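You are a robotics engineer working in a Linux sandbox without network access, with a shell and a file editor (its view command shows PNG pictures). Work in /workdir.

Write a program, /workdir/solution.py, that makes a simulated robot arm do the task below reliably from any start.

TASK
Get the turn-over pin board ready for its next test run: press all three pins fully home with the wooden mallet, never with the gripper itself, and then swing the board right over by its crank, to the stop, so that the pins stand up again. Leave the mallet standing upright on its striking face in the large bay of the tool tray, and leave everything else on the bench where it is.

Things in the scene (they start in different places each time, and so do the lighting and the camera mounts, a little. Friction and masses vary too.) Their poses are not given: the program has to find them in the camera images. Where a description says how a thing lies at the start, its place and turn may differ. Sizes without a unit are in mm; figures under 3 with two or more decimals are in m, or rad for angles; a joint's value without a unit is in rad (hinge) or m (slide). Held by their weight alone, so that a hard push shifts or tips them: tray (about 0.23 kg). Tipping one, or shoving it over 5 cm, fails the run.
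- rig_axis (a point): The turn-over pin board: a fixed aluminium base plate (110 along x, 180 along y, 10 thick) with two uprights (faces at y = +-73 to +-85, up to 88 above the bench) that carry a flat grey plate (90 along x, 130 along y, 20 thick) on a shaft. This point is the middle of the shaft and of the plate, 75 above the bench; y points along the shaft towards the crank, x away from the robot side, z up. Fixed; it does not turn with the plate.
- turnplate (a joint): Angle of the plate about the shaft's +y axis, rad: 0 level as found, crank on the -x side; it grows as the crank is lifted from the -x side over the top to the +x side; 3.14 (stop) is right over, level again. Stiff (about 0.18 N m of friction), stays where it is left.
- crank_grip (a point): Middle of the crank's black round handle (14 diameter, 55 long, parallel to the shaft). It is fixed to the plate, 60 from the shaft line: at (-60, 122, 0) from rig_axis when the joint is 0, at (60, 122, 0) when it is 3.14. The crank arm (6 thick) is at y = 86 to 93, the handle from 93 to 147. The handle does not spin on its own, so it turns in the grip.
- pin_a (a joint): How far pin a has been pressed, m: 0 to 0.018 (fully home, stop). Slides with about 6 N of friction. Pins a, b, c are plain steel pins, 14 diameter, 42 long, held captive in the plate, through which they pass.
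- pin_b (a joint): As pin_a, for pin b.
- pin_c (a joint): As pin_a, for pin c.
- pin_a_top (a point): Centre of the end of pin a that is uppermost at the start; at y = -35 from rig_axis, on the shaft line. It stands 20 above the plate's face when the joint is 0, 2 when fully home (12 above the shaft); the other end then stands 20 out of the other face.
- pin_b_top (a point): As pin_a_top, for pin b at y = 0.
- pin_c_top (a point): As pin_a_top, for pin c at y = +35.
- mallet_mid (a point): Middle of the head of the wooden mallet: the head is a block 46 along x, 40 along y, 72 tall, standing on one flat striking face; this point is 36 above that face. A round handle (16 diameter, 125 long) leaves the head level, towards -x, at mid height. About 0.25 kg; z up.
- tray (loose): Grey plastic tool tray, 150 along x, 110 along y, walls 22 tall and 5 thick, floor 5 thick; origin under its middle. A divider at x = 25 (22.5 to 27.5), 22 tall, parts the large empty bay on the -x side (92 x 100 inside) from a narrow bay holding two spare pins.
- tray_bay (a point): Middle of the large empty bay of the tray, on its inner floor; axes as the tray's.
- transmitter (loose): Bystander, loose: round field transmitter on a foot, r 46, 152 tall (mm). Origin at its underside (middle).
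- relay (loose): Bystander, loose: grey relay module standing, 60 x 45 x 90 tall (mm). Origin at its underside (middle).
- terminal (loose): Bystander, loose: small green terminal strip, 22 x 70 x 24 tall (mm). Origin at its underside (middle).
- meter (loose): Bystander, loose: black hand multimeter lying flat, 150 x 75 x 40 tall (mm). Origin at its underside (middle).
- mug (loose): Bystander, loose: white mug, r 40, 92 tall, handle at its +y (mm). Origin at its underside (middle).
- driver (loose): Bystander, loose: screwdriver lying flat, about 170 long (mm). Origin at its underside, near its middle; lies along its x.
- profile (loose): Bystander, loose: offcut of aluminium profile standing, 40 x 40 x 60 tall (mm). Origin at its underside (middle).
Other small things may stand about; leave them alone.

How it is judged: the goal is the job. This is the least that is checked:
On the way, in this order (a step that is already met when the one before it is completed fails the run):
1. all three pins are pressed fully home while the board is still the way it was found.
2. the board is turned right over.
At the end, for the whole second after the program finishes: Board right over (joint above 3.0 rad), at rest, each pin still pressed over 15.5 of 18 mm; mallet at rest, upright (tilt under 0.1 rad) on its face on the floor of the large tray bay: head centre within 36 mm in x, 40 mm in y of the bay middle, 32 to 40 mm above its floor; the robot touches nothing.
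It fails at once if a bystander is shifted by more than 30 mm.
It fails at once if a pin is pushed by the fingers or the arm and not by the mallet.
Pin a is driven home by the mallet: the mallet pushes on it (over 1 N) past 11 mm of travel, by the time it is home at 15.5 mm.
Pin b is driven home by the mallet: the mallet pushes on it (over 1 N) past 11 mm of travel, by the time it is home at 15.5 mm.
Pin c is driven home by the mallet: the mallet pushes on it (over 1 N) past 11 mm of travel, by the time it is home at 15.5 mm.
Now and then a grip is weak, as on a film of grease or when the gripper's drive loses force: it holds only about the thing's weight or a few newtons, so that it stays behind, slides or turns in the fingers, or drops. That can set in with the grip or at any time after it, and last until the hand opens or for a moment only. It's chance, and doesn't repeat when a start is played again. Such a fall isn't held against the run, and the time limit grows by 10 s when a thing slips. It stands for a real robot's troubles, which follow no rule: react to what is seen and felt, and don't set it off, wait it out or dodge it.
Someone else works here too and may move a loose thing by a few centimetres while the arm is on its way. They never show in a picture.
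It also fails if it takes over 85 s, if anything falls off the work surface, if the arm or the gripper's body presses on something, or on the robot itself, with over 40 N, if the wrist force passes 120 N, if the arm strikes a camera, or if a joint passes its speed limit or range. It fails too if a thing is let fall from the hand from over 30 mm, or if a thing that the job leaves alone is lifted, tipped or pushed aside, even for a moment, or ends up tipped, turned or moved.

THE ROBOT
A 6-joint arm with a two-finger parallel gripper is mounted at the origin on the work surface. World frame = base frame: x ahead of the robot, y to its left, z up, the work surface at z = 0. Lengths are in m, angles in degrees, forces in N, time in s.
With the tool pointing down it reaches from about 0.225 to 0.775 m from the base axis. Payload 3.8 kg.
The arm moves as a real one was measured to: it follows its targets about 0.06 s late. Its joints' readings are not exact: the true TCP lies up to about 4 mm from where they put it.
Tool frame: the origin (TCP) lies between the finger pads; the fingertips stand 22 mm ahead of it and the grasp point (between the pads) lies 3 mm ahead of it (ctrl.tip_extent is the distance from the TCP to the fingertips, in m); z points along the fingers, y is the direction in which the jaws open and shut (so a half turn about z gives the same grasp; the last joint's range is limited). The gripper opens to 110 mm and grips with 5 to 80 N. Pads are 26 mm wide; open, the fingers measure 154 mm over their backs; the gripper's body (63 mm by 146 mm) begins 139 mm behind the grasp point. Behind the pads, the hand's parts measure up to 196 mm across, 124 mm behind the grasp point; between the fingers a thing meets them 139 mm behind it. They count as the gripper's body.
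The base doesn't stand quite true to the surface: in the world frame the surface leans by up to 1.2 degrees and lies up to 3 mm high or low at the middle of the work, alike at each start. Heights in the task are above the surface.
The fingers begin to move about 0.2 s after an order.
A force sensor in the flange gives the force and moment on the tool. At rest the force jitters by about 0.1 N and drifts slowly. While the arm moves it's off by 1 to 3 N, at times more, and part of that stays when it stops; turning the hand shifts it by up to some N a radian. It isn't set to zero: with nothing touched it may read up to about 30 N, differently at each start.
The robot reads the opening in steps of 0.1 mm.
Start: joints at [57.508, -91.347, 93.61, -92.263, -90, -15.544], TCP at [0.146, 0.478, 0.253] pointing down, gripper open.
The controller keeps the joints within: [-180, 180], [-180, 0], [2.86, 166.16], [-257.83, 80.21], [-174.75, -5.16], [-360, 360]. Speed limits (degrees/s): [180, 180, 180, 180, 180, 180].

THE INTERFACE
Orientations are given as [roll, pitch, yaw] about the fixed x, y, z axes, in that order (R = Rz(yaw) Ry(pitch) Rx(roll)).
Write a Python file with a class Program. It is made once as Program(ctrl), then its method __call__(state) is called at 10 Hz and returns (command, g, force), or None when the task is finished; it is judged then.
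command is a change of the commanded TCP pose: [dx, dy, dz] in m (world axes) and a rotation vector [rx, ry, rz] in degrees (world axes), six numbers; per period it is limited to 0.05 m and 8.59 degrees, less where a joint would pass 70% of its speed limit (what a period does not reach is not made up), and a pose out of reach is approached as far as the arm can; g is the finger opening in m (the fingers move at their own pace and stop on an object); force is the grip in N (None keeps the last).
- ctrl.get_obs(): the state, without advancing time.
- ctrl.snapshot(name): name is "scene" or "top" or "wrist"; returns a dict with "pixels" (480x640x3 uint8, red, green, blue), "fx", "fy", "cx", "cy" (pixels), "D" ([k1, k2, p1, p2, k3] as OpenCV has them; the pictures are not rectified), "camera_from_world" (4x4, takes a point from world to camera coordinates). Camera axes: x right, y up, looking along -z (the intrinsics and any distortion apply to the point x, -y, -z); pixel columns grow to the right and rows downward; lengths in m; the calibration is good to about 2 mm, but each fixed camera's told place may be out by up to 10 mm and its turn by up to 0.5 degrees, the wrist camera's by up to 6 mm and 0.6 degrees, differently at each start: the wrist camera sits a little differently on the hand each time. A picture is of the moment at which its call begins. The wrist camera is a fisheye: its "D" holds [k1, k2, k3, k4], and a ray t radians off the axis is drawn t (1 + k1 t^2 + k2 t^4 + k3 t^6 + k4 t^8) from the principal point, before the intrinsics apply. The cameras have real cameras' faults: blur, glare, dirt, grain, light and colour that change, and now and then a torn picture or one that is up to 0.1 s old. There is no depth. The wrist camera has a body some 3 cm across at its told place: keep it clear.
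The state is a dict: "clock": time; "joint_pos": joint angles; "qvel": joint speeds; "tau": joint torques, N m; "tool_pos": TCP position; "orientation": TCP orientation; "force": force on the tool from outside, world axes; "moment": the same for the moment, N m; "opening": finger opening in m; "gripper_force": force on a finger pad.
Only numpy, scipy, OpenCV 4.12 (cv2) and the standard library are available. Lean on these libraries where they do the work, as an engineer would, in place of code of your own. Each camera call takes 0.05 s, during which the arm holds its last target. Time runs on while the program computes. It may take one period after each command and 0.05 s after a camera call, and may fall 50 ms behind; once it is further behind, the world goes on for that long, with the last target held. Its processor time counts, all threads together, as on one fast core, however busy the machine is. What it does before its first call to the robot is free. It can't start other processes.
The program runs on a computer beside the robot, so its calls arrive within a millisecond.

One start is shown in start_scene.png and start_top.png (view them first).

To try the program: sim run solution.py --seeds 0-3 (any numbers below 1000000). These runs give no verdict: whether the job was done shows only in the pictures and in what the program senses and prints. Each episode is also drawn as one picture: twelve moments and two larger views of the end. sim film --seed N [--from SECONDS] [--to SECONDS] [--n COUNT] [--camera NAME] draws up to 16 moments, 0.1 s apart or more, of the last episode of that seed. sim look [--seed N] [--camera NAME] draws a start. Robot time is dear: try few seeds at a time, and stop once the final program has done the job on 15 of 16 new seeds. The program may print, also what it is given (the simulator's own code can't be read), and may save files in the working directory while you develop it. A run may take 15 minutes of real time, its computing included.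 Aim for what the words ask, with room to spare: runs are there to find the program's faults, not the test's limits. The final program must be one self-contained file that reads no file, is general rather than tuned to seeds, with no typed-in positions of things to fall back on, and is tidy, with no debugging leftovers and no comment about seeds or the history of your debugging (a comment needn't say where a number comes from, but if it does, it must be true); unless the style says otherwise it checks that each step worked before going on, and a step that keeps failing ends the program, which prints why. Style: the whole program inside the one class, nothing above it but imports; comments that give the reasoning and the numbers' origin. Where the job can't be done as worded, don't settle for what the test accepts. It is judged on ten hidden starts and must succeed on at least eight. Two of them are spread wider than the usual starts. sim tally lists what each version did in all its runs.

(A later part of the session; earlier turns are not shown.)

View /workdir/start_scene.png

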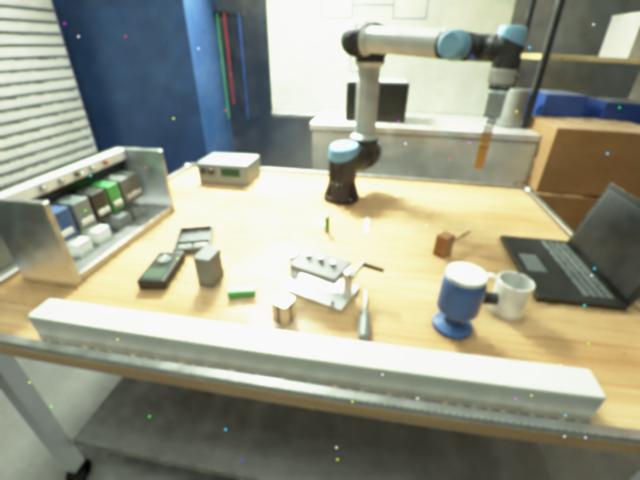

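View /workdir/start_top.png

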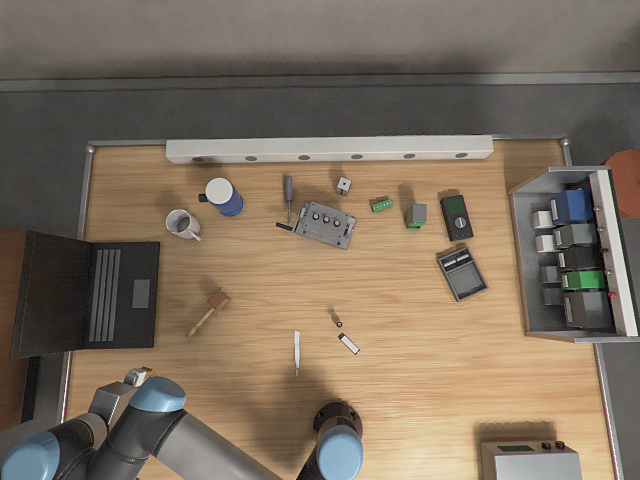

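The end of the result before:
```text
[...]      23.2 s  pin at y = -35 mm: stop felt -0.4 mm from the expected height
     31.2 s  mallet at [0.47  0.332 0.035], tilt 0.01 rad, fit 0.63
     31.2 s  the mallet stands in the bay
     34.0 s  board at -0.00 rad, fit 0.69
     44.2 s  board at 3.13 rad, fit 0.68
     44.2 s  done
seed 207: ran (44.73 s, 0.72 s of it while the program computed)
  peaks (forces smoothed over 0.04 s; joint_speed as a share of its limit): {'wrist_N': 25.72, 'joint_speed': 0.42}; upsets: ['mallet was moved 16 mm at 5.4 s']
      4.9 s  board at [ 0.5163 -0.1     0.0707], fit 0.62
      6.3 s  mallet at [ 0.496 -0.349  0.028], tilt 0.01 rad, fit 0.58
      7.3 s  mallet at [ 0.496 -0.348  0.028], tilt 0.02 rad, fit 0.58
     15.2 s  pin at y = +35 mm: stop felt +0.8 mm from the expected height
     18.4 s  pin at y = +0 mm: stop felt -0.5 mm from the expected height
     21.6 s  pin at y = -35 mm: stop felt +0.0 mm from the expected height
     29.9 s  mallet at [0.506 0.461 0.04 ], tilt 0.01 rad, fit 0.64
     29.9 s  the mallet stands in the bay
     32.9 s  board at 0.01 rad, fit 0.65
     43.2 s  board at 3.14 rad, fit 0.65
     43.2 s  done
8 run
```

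```bash
cd /workdir; sim run solution.py --seeds 208-215 > b.txt; grep -vE "printed|drawn|tray at" b.txt; sim tally; python3 - <<'E'
import cv2,glob,numpy as np
f=[sorted(glob.glob(f'pics/film_*_{s}.png'))[-1] for s in range(200,216)]
im=[cv2.imread(x)[675:] for x in f]
im=[np.hstack([a[100:360,190:430],a[110:370,700:1130]]) for a in im]
im+=[im[0]*0]*2
cv2.imwrite('m.png',np.vstack([np.hstack(im[i:i+3]) for i in range(0,18,3)]))
E
```

View /workdir/m.png

```text
seed 208: ran (56.62 s, 1.37 s of it while the program computed)
  peaks (forces smoothed over 0.04 s; joint_speed as a share of its limit): {'wrist_N': 25.03, 'joint_speed': 0.63}
      4.8 s  board at [0.5842 0.0634 0.0757], fit 0.58
      6.7 s  mallet at [ 0.491 -0.403  0.033], tilt 0.00 rad, fit 0.60
      7.6 s  mallet at [ 0.491 -0.404  0.033], tilt 0.01 rad, fit 0.60
     14.2 s  the grip on the mallet is failing; taking a new one
     20.6 s  mallet at [0.438 0.084 0.038], tilt 0.01 rad, fit 0.55
     21.3 s  mallet at [0.438 0.084 0.038], tilt 0.01 rad, fit 0.54
     28.4 s  pin at y = +35 mm: stop felt +2.9 mm from the expected height
     31.5 s  pin at y = +0 mm: stop felt -0.4 mm from the expected height
     34.8 s  pin at y = -35 mm: stop felt -0.4 mm from the expected height
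     42.4 s  mallet at [0.4   0.45  0.046], tilt 0.01 rad, fit 0.66
     42.4 s  the mallet stands in the bay
     44.9 s  board at -0.01 rad, fit 0.68
     55.1 s  board at 3.13 rad, fit 0.65
     55.1 s  done
seed 209: ran (44.71 s, 0.91 s of it while the program computed)
  peaks (forces smoothed over 0.04 s; joint_speed as a share of its limit): {'wrist_N': 27.57, 'joint_speed': 0.46}
      5.0 s  board at [ 0.4522 -0.1182  0.0724], fit 0.58
      6.4 s  mallet at [ 0.532 -0.329  0.028], tilt 0.01 rad, fit 0.51
      7.4 s  mallet at [ 0.532 -0.329  0.03 ], tilt 0.00 rad, fit 0.56
     15.3 s  pin at y = +35 mm: stop felt +0.3 mm from the expected height
     18.5 s  pin at y = +0 mm: stop felt -0.0 mm from the expected height
     21.6 s  pin at y = -35 mm: stop felt -0.2 mm from the expected height
     29.9 s  mallet at [0.39  0.427 0.044], tilt 0.01 rad, fit 0.62
     29.9 s  the mallet stands in the bay
     33.0 s  board at 0.00 rad, fit 0.68
     43.2 s  board at 3.14 rad, fit 0.70
     43.2 s  done
seed 210: ran (51.52 s, 1.12 s of it while the program computed)
  peaks (forces smoothed over 0.04 s; joint_speed as a share of its limit): {'wrist_N': 37.8, 'joint_speed': 0.51}; upsets: ['mallet was moved 23 mm at 6.2 s']
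      5.5 s  board at [ 0.6658 -0.0951  0.0676], fit 0.63
      7.1 s  mallet at [ 0.519 -0.246  0.027], tilt 0.02 rad, fit 0.56
      8.0 s  mallet at [ 0.519 -0.244  0.026], tilt 0.02 rad, fit 0.60
     10.4 s  the grip on the mallet is failing; taking a new one
     13.0 s  mallet at [ 0.519 -0.244  0.026], tilt 0.02 rad, fit 0.61
     13.7 s  mallet at [ 0.519 -0.244  0.026], tilt 0.02 rad, fit 0.61
     21.9 s  pin at y = +35 mm: stop felt -1.2 mm from the expected height
     25.1 s  pin at y = +0 mm: stop felt -0.1 mm from the expected height
     28.4 s  pin at y = -35 mm: stop felt -0.2 mm from the expected height
     36.9 s  mallet at [0.447 0.451 0.041], tilt 0.00 rad, fit 0.65
     36.9 s  the mallet stands in the bay
     39.9 s  board at -0.02 rad, fit 0.69
     50.0 s  board at 3.13 rad, fit 0.66
     50.0 s  done
seed 211: ran (45.42 s, 0.72 s of it while the program computed)
  peaks (forces smoothed over 0.04 s; joint_speed as a share of its limit): {'wrist_N': 23.51, 'joint_speed': 0.43}; upsets: ['mallet was moved 22 mm at 6.1 s']
      4.9 s  board at [ 0.5587 -0.0068  0.0701], fit 0.60
      6.8 s  mallet at [0.358 0.359 0.032], tilt 0.01 rad, fit 0.65
      7.7 s  mallet at [0.357 0.359 0.034], tilt 0.01 rad, fit 0.70
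     16.3 s  pin at y = +35 mm: stop felt -3.9 mm from the expected height
     19.6 s  pin at y = +0 mm: stop felt -0.7 mm from the expected height
     22.8 s  pin at y = -35 mm: stop felt -0.6 mm from the expected height
     31.0 s  mallet at [ 0.373 -0.386  0.032], tilt 0.01 rad, fit 0.60
     31.0 s  the mallet stands in the bay
     33.7 s  board at -0.00 rad, fit 0.64
     43.9 s  board at 3.13 rad, fit 0.63
     43.9 s  done
seed 212: ran (43.92 s, 0.82 s of it while the program computed)
  peaks (forces smoothed over 0.04 s; joint_speed as a share of its limit): {'wrist_N': 21.35, 'joint_speed': 0.49}
      5.1 s  board at [ 0.5818 -0.1016  0.0704], fit 0.59
      6.7 s  mallet at [ 0.37  -0.256  0.033], tilt 0.01 rad, fit 0.53
      7.6 s  mallet at [ 0.37  -0.254  0.031], tilt 0.01 rad, fit 0.53
     15.5 s  pin at y = +35 mm: stop felt +1.2 mm from the expected height
     18.8 s  pin at y = +0 mm: stop felt -0.6 mm from the expected height
     22.0 s  pin at y = -35 mm: stop felt -0.5 mm from the expected height
     29.6 s  mallet at [0.387 0.216 0.039], tilt 0.01 rad, fit 0.63
     29.6 s  the mallet stands in the bay
     32.2 s  board at 0.01 rad, fit 0.66
     42.4 s  board at 3.12 rad, fit 0.65
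     42.4 s  done
seed 213: ran (44.7 s, 0.8 s of it while the program computed)
  peaks (forces smoothed over 0.04 s; joint_speed as a share of its limit): {'wrist_N': 24.01, 'joint_speed': 0.42}
      4.7 s  board at [0.6013 0.0407 0.0723], fit 0.59
      6.5 s  mallet at [0.464 0.404 0.038], tilt 0.01 rad, fit 0.42
      7.4 s  mallet at [0.464 0.404 0.038], tilt 0.01 rad, fit 0.43
     15.7 s  pin at y = +35 mm: stop felt -1.8 mm from the expected height
     18.9 s  pin at y = +0 mm: stop felt -0.5 mm from the expected height
     22.2 s  pin at y = -35 mm: stop felt -0.4 mm from the expected height
     30.1 s  mallet at [ 0.5   -0.403  0.032], tilt 0.01 rad, fit 0.64
     30.1 s  the mallet stands in the bay
     32.9 s  board at 0.00 rad, fit 0.67
     43.2 s  board at 3.14 rad, fit 0.66
     43.2 s  done
seed 214: ran (37.23 s, 0.53 s of it while the program computed)
  peaks (forces smoothed over 0.04 s; joint_speed as a share of its limit): {'wrist_N': 36.58, 'joint_speed': 0.54}; upsets: ['mallet was moved 24 mm at 5.9 s']
      5.4 s  board at [ 0.6193 -0.1421  0.0682], fit 0.58
      6.7 s  mallet at [ 0.45  -0.266  0.028], tilt 0.01 rad, fit 0.57
      7.7 s  mallet at [ 0.449 -0.266  0.027], tilt 0.00 rad, fit 0.61
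     16.2 s  pin at y = +35 mm: stop felt -0.6 mm from the expected height
     19.5 s  pin at y = +0 mm: stop felt -0.5 mm from the expected height
     22.7 s  pin at y = -35 mm: stop felt -0.6 mm from the expected height
     29.1 s  the mallet met something on its way down
     31.1 s  the mallet met something on its way down
     33.3 s  the mallet met something on its way down
     35.4 s  the mallet met something on its way down
    Stopped at 35.9 s: the mallet cannot be lowered into the tray
seed 215: ran (45.78 s, 0.88 s of it while the program computed)
  peaks (forces smoothed over 0.04 s; joint_speed as a share of its limit): {'wrist_N': 21.67, 'joint_speed': 0.55}; upsets: ['mallet was moved 25 mm at 1.8 s']
      5.4 s  board at [ 0.6194 -0.1335  0.0668], fit 0.56
      7.2 s  mallet at [0.549 0.316 0.03 ], tilt 0.02 rad, fit 0.57
      8.2 s  mallet at [0.549 0.317 0.031], tilt 0.02 rad, fit 0.57
     17.1 s  pin at y = +35 mm: stop felt -4.3 mm from the expected height
     20.4 s  pin at y = +0 mm: stop felt -0.5 mm from the expected height
     23.6 s  pin at y = -35 mm: stop felt -0.4 mm from the expected height
     31.5 s  mallet at [ 0.362 -0.314  0.031], tilt 0.01 rad, fit 0.57
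     31.5 s  the mallet stands in the bay
     34.0 s  board at 0.01 rad, fit 0.67
     44.3 s  board at 3.14 rad, fit 0.62
     44.3 s  done
8 run
versions 1-13: 47 runs
version 14, devdrop.py: 1 runs, on seeds 7; peak wrist force 20 N, highest fall 0 mm, largest shift of a thing to be left alone 0 mm
version 15, devdrop.py: 1 runs, on seeds 5; peak wrist force 125 N, highest fall 66 mm, largest shift of a thing to be left alone 0 mm
version 16, devdrop.py: 1 runs, on seeds 15; peak wrist force 23 N, highest fall 114 mm, largest shift of a thing to be left alone 25 mm
version 17, devdrop.py: 1 runs, on seeds 5; peak wrist force 60 N, highest fall 55 mm, largest shift of a thing to be left alone 67 mm
version 18, devdrop.py: 1 runs, on seeds 1; peak wrist force 16 N, highest fall 115 mm, largest shift of a thing to be left alone 0 mm
version 19, devdrop.py: 1 runs, on seeds 9; peak wrist force 120 N, highest fall 41 mm, largest shift of a thing to be left alone 4 mm
version 20, devdrop.py: 1 runs, on seeds 6; peak wrist force 27 N, highest fall 0 mm, largest shift of a thing to be left alone 0 mm
version 21, devdrop.py: 1 runs, on seeds 9; peak wrist force 116 N, highest fall 41 mm, largest shift of a thing to be left alone 0 mm
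version 22, devdrop.py: 1 runs, on seeds 9; peak wrist force 110 N, highest fall 47 mm, largest shift of a thing to be left alone 0 mm
version 23, devdrop.py: 1 runs, on seeds 2; peak wrist force 19 N, highest fall 0 mm, largest shift of a thing to be left alone 0 mm
version 24, solution.py: 8 runs, on seeds 100-107; peak wrist force 42 N, highest fall 0 mm, largest shift of a thing to be left alone 0 mm
version 25, solution.py as it stands: 16 runs, on seeds 200-215; peak wrist force 42 N, highest fall 0 mm, largest shift of a thing to be left alone 21 mm
```

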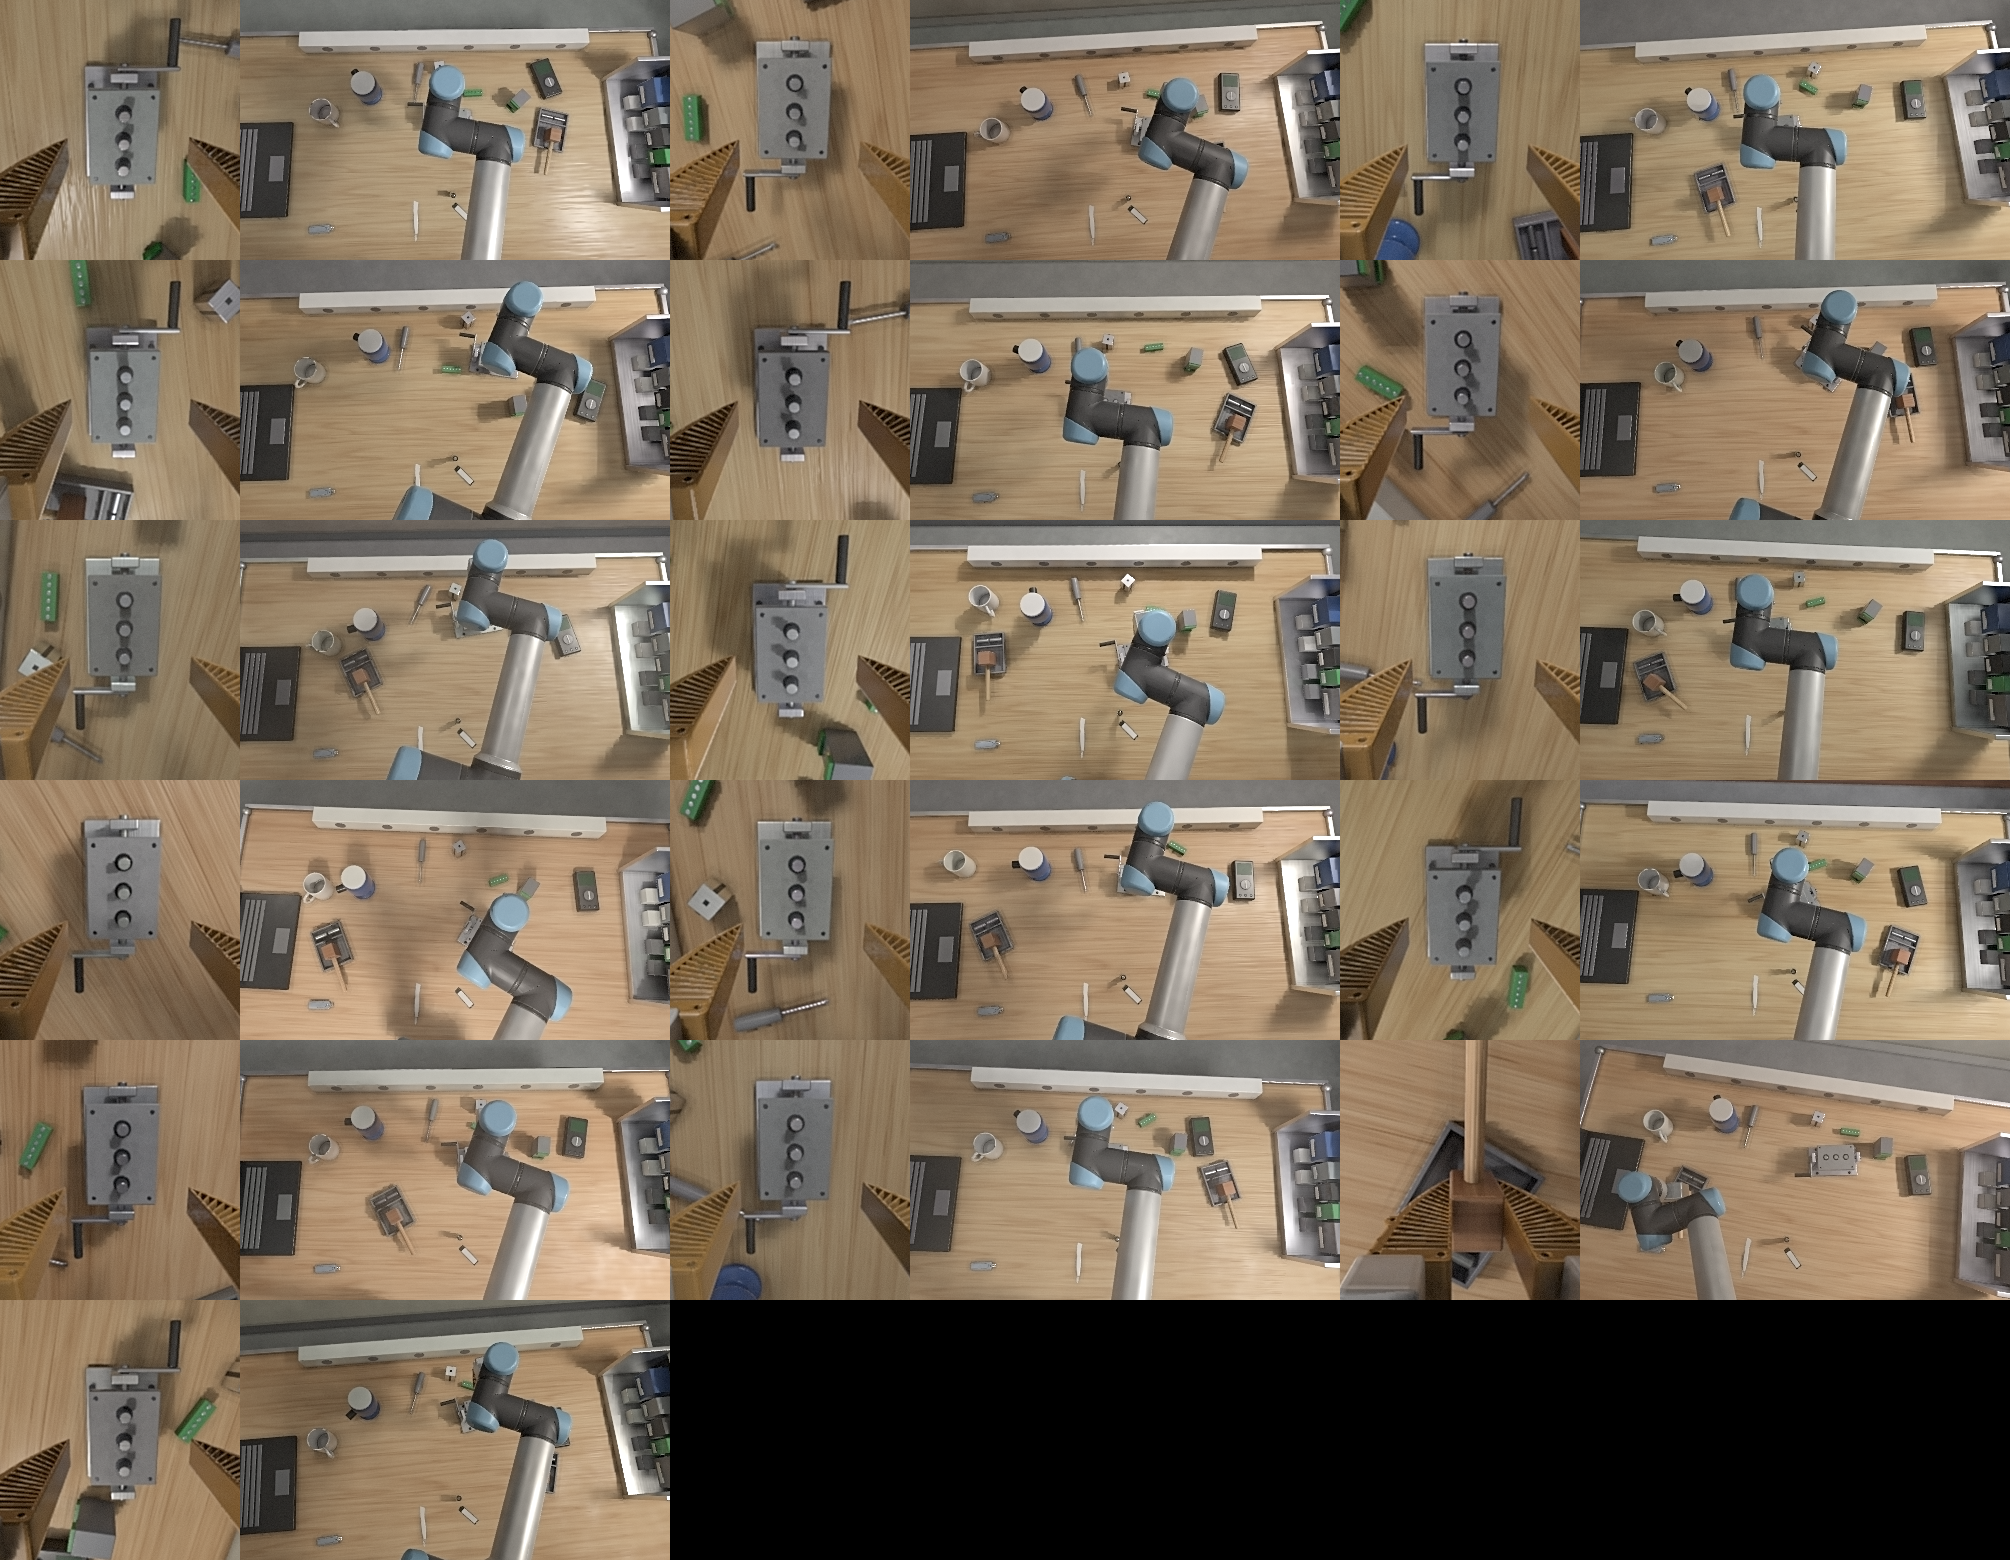

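```bash
cd /workdir; grep -A22 "seed 214" b.txt | grep -E "tray|met"; grep -A22 "seed 203" a.txt | grep tray; sim film --seed 214 --from 24.5 --to 31 --n 8 --camera wrist; sim film --seed 203 --from 24 --to 45 --n 16 --camera top; sim look --seed 214 --camera top;  sim look --seed 203 --camera top
```

```text
     26.9 s  tray at [0.429 0.377 0.003], fit 0.68
     27.8 s  tray at [ 0.428  0.377 -0.009], fit 0.65
     29.1 s  the mallet met something on its way down
     30.0 s  tray at [ 0.436  0.38  -0.007], fit 0.62
     31.1 s  the mallet met something on its way down
     32.1 s  tray at [ 0.435  0.38  -0.008], fit 0.67
     33.3 s  the mallet met something on its way down
     34.2 s  tray at [ 0.428  0.376 -0.007], fit 0.69
     35.4 s  the mallet met something on its way down
    Stopped at 35.9 s: the mallet cannot be lowered into the tray
     28.0 s  tray at [ 0.557 -0.393 -0.015], fit 0.65
     29.1 s  tray at [ 0.558 -0.393 -0.013], fit 0.73
     32.6 s  tray at [ 0.558 -0.393 -0.015], fit 0.70
picture: /workdir/pics/part_6_214.png
picture: /workdir/pics/part_7_203.png
picture: /workdir/pics/look_8.png
picture: /workdir/pics/look_9.png
```

View /workdir/pics/part_6_214.png

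View /workdir/pics/part_7_203.png

View /workdir/pics/look_8.png

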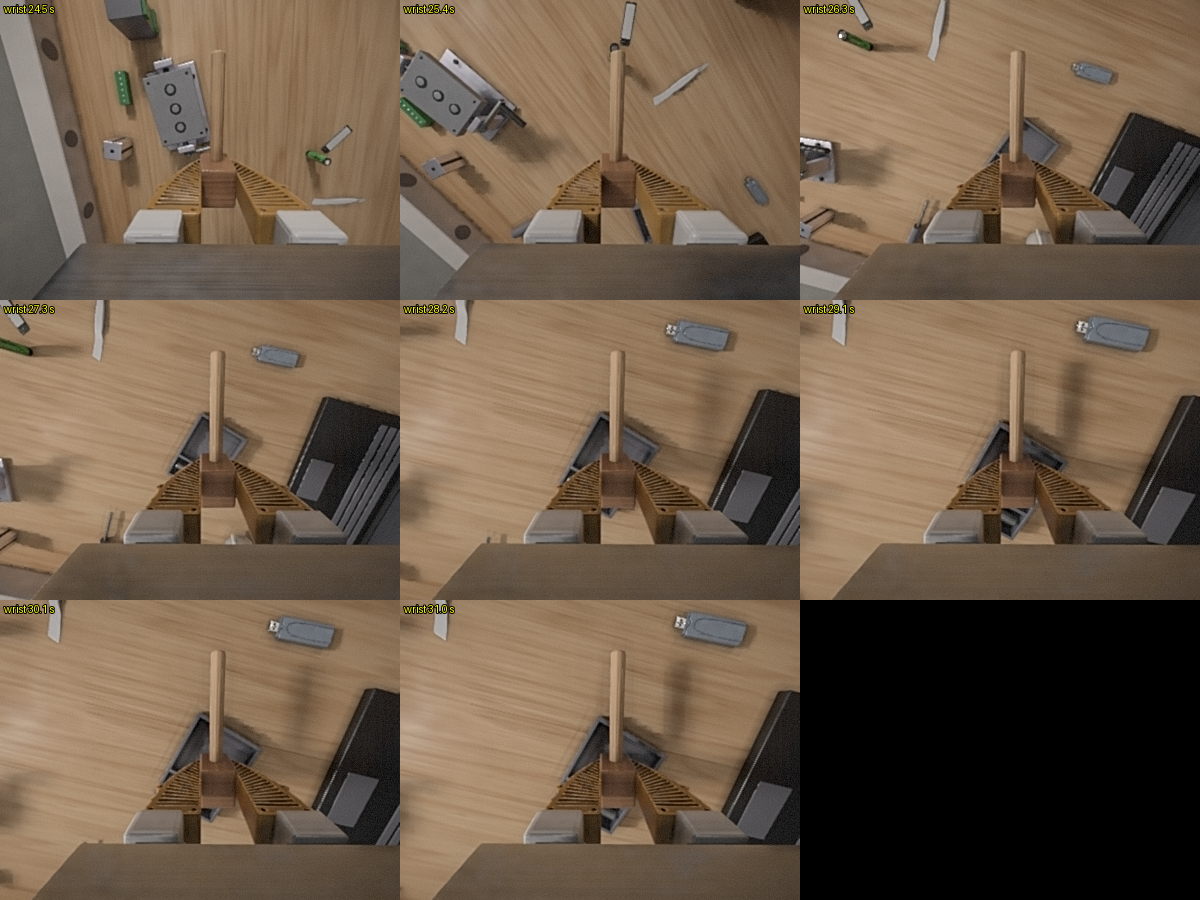

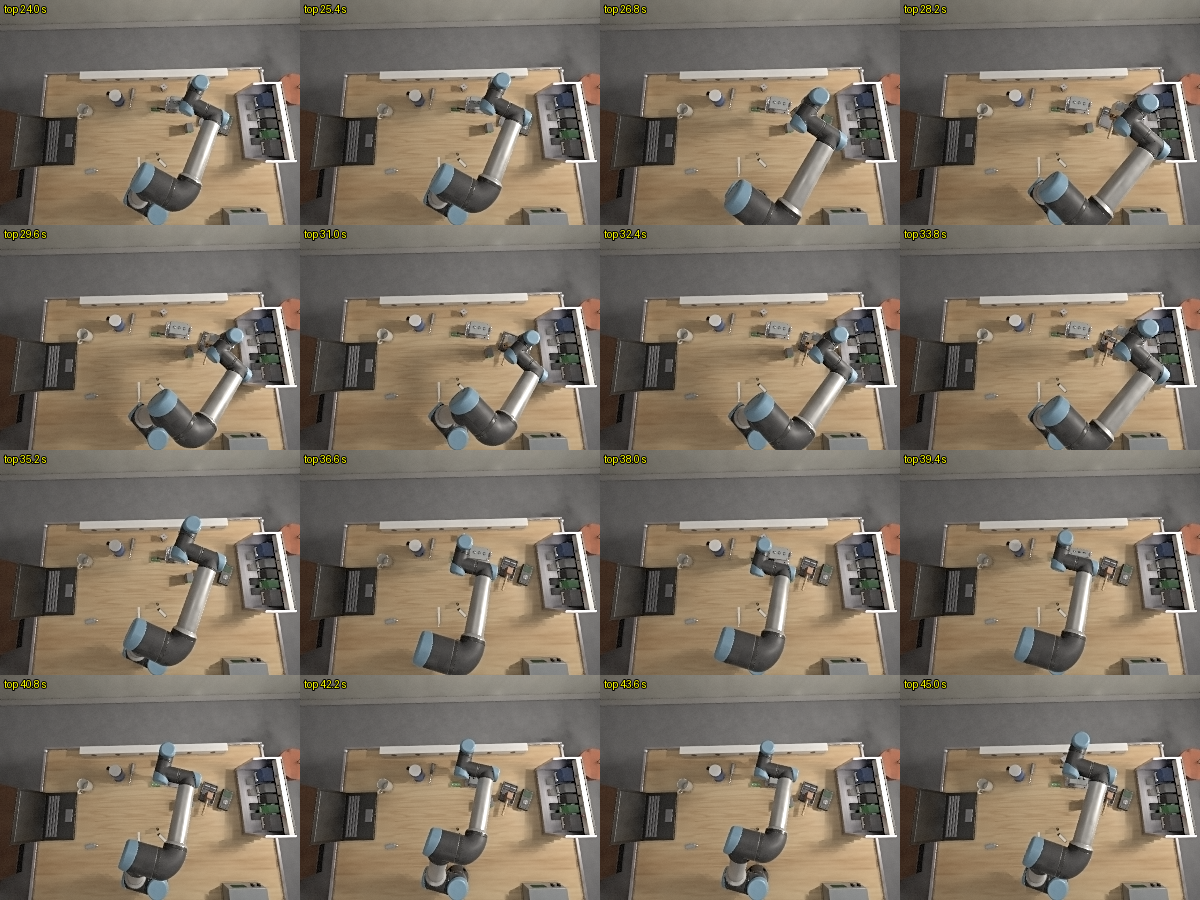

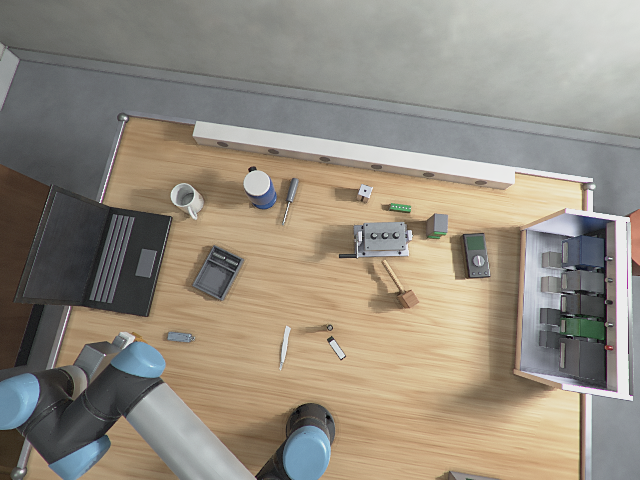

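```bash
cd /workdir; cat > cmp.py <<'E'
import subprocess,cv2,numpy as np,sys,re
txt=''.join(open(f).read() for f in sys.argv[1:]); ims=[]
for s,T in re.findall(r'seed (\d+): ran \(([\d.]+)',txt):
    o=subprocess.run(f'sim film --seed {s} --from 0 --to {float(T)-.1} --n 2 --camera top',shell=True,capture_output=True,text=True).stdout
    a=cv2.imread(o.split()[-1]); w=a.shape[1]//2 if a.shape[0]>=a.shape[1]*.37 else a.shape[1]//3
    A,B=a[:,:w],a[:,w:2*w]; A,B=[cv2.cvtColor(x,cv2.COLOR_BGR2GRAY) for x in (A,B)]
    m=cv2.resize(np.dstack([A,B,B]),(640,480))[130:400,110:560].copy(); cv2.putText(m,s,(2,15),0,.6,(0,255,255),2); ims.append(m)
print(a.shape); ims+=[m*0]*(-len(ims)%4)
cv2.imwrite('m.png',np.vstack([np.hstack(ims[i:i+4]) for i in range(0,len(ims),4)]))
E
python3 cmp.py a.txt b.txt
```

View /workdir/m.png

```text
(450, 1200, 3)
```

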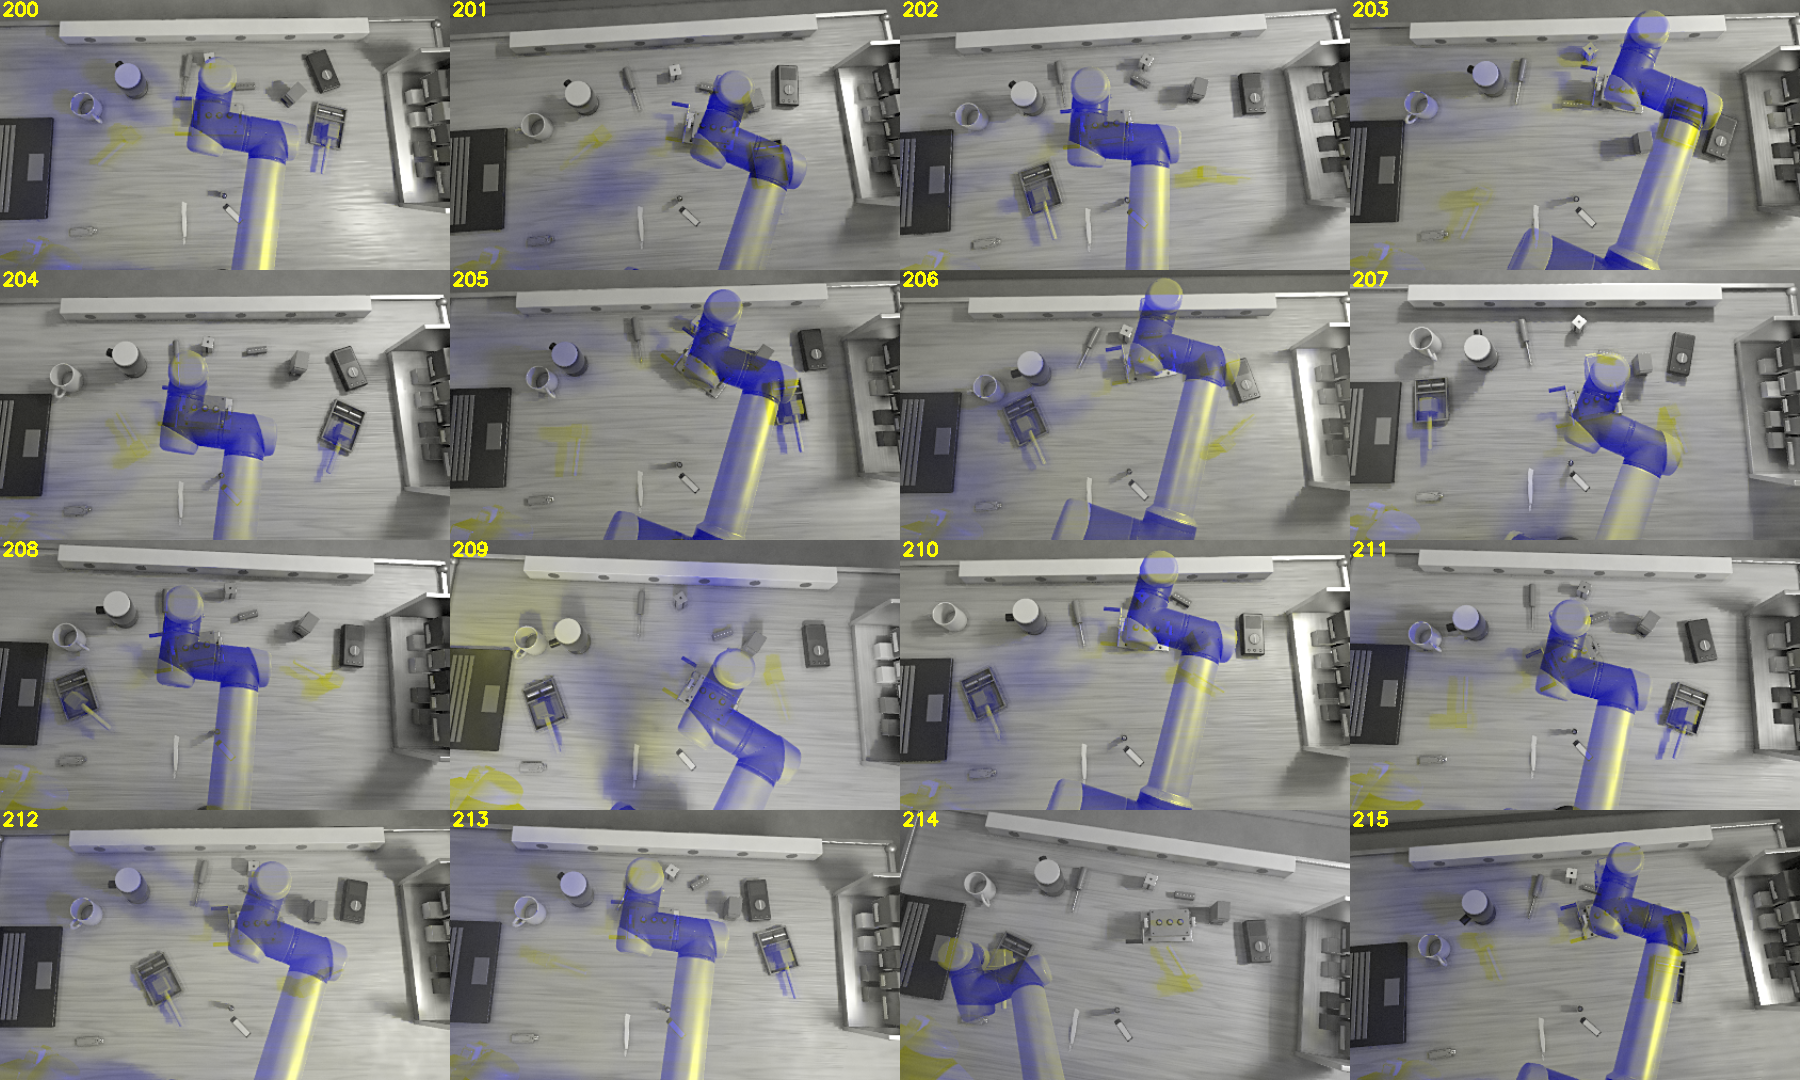

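```bash
cd /workdir; (cat solution.py; echo "# replay") > old.py; sim run old.py --seeds 214 | tail -4; sim tally | tail -2; sim film --seed 214 --from 27.5 --to 36 --n 16 --camera wrist
```

```text
     35.8 s  the mallet met something on its way down
    Stopped at 36.3 s: the mallet cannot be lowered into the tray
seed 214 drawn, picture: /workdir/pics/film_82_214.png
1 run
version 25, solution.py as it stands: 16 runs, on seeds 200-215; peak wrist force 42 N, highest fall 0 mm, largest shift of a thing to be left alone 21 mm
version 26, old.py: 1 runs, on seeds 214; peak wrist force 24 N, highest fall 0 mm, largest shift of a thing to be left alone 0 mm
picture: /workdir/pics/part_24_214.png
```

```bash
cd /workdir; sim film --seed 203 --from 39.5 --to 45.5 --n 16 --camera wrist
```

View /workdir/pics/part_25_203.png

View /workdir/pics/look_9.png

```text
picture: /workdir/pics/part_25_203.png
```

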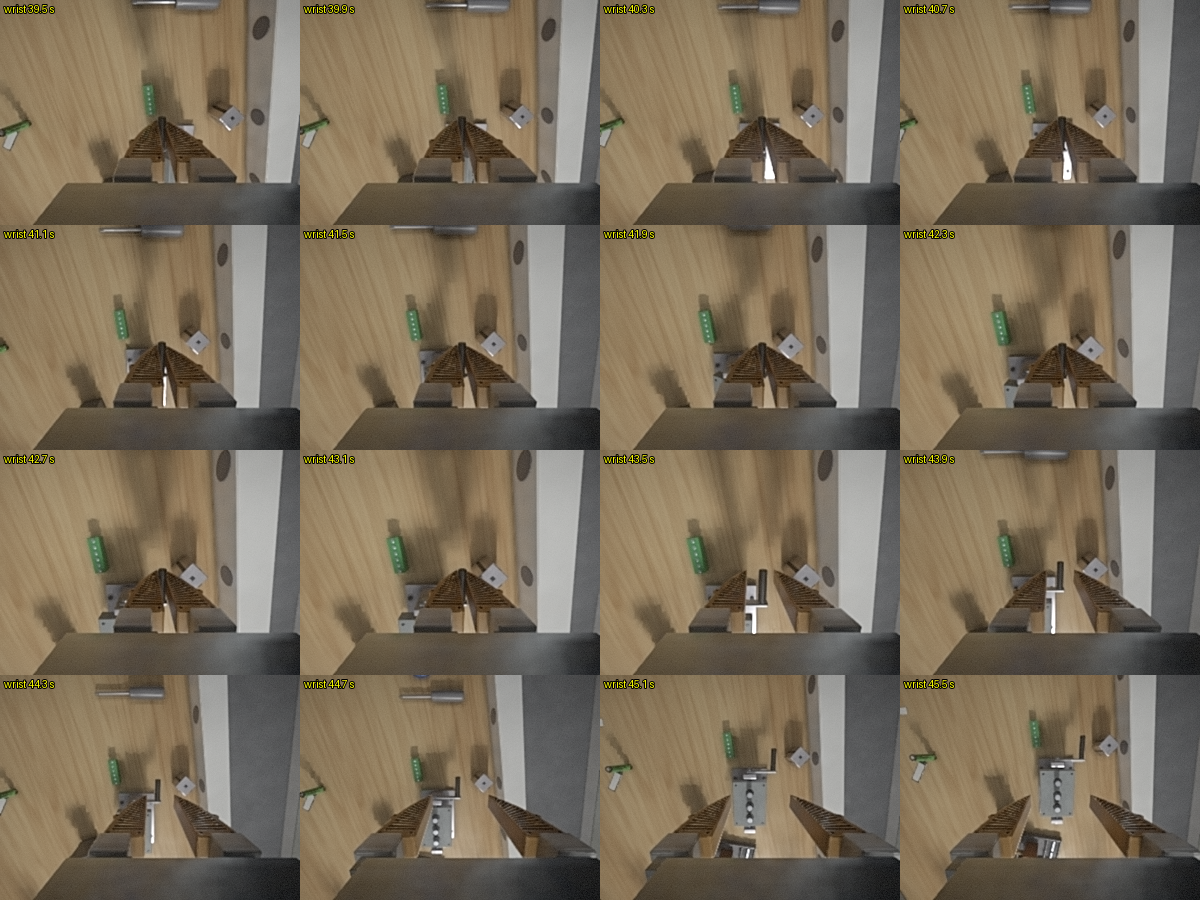

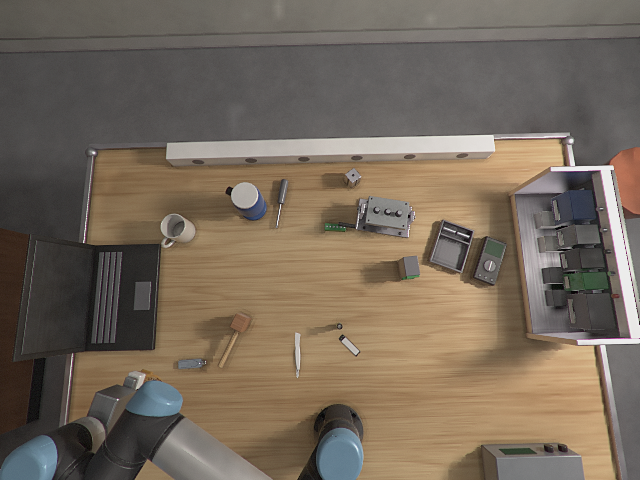

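```bash
cd /workdir; cat > cmp2.py <<'E'
import subprocess,cv2,numpy as np,sys,re,glob
txt=''.join(open(f).read() for f in sys.argv[1:]); ims=[]
for blk in txt.split('\nseed ')[0:]:
    m=re.match(r'(?:seed )?(\d+): ran',blk); t=re.search(r'([\d.]+) s  the mallet stands',blk)
    if not m or not t: continue
    s=m.group(1); t=float(t.group(1))
    o=subprocess.run(f'sim film --seed {s} --from {t} --to {t+.9} --n 2 --camera wrist',shell=True,capture_output=True,text=True).stdout
    a=cv2.imread(o.split()[-1]); m=cv2.resize(np.hstack([a[130:370,220:440],a[130:370,820:1040]]),None,fx=1.1,fy=1.1); cv2.putText(m,s,(2,15),0,.6,(0,255,255),2); ims.append(m)
ims+=[m*0]*(-len(ims)%4)
cv2.imwrite('m.png',np.vstack([np.hstack(ims[i:i+4]) for i in range(0,len(ims),4)]))
f=sorted(glob.glob('pics/film_*_214.png')); print(f)
cv2.imwrite('m2.png',np.hstack([cv2.resize(cv2.imread(x)[860:960,760:880],None,fx=6,fy=6,interpolation=cv2.INTER_CUBIC) for x in f]))
E
python3 cmp2.py a.txt b.txt
```

View /workdir/m.png

View /workdir/m2.png

```text
Traceback (most recent call last):
  File "/workdir/cmp2.py", line 9, in <module>
    ims+=[m*0]*(-len(ims)%4)
          ~^~
TypeError: unsupported operand type(s) for *: 'NoneType' and 'int'
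```

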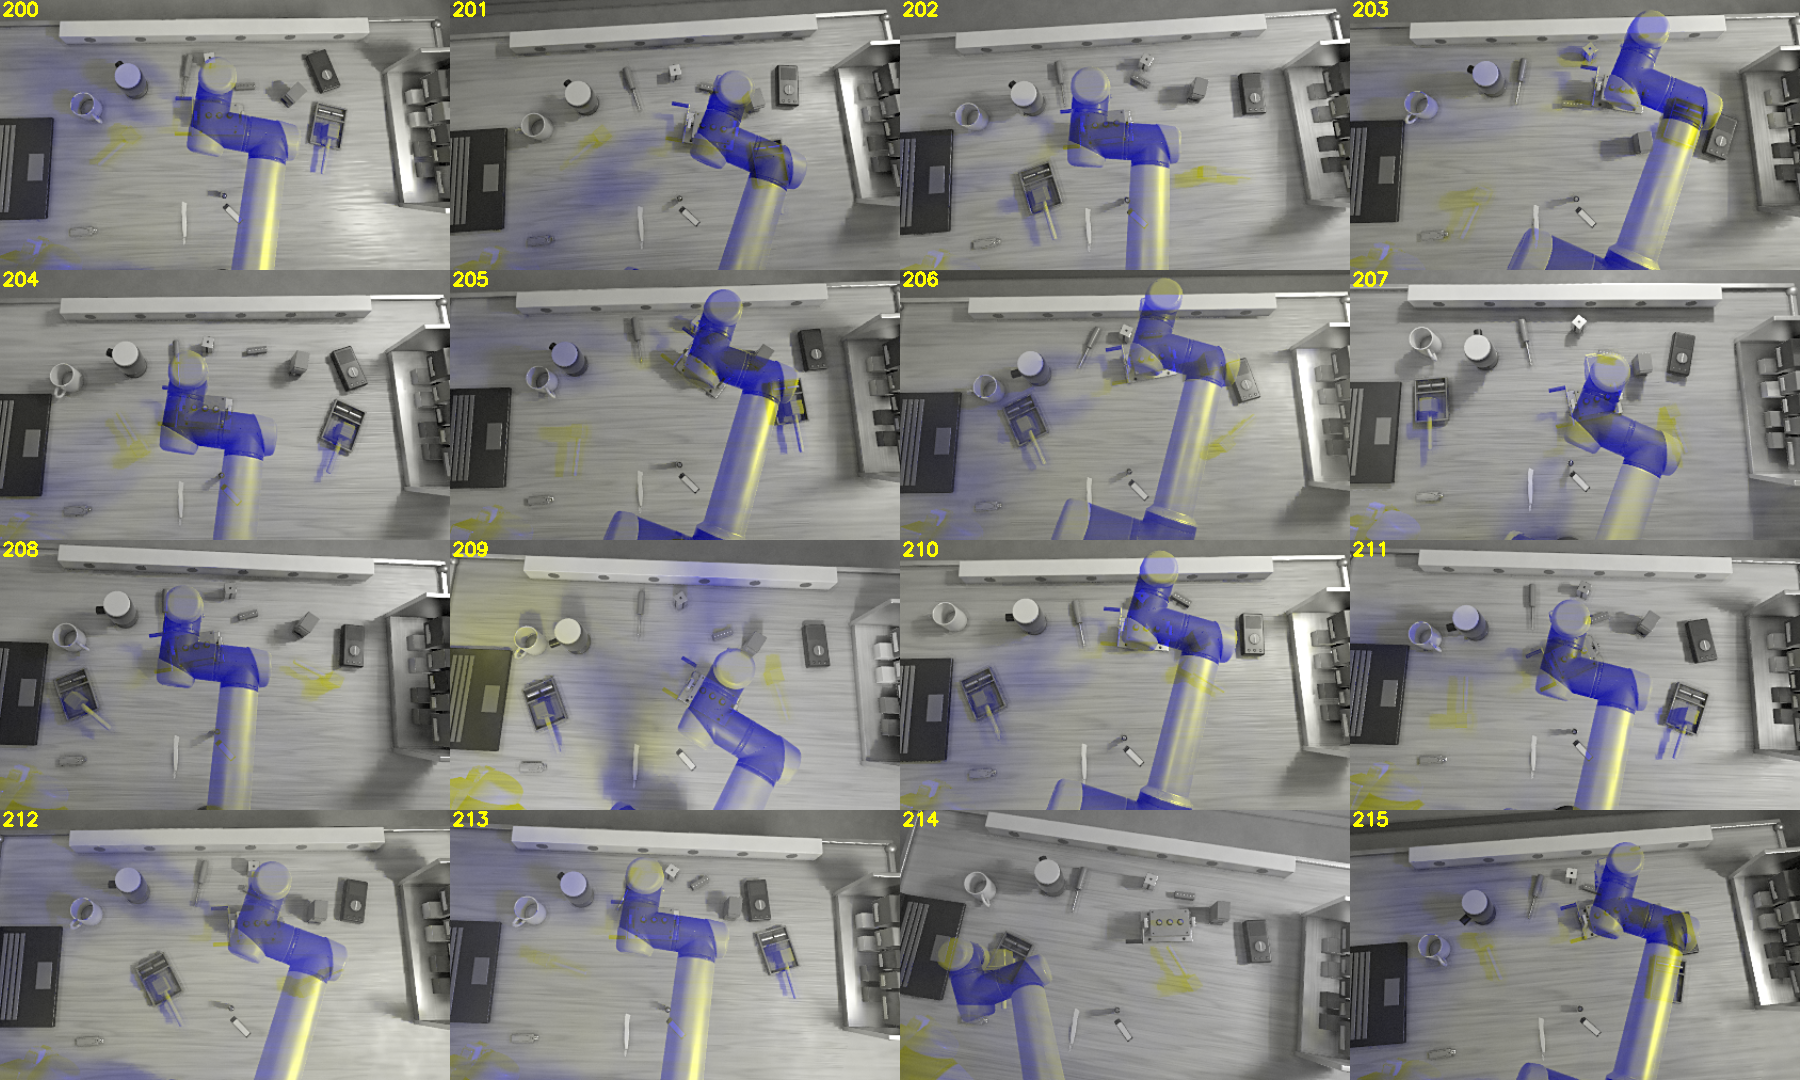

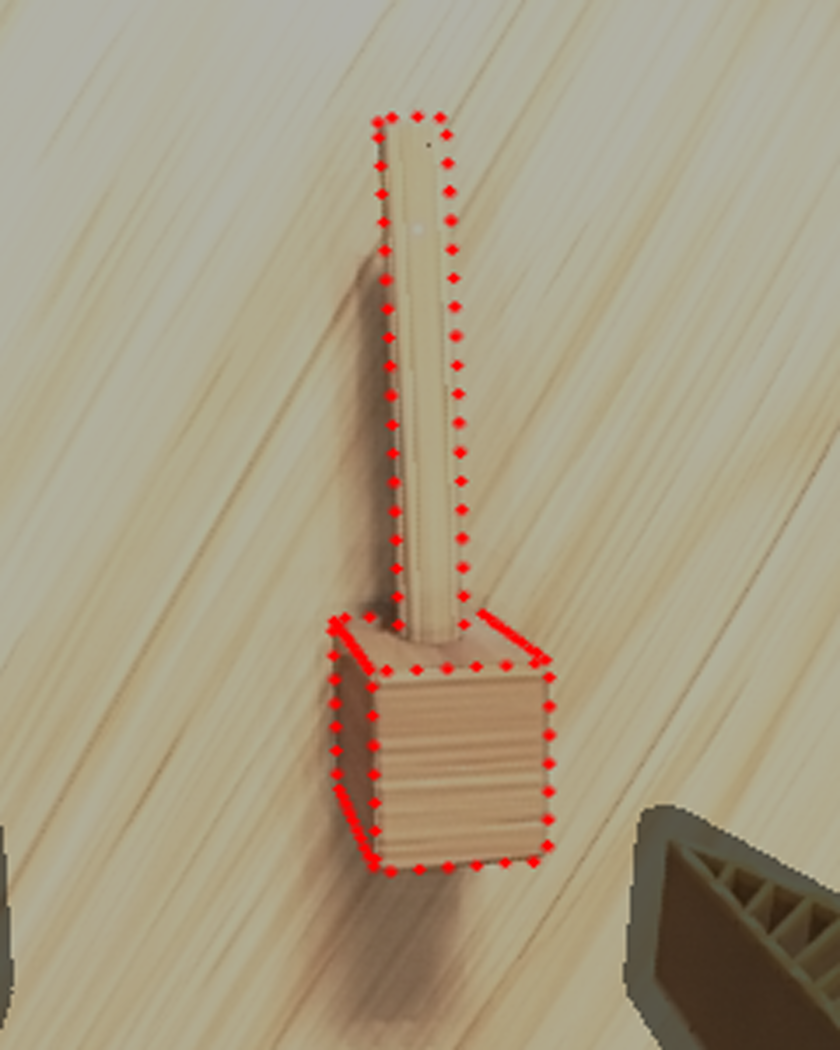

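```bash
cd /workdir; sed -i 's/ims+=\[m\*0\]/ims+=[ims[0]*0]/' cmp2.py; python3 cmp2.py a.txt b.txt
```

View /workdir/m.png

```text
['pics/film_81_214.png', 'pics/film_82_214.png']
```

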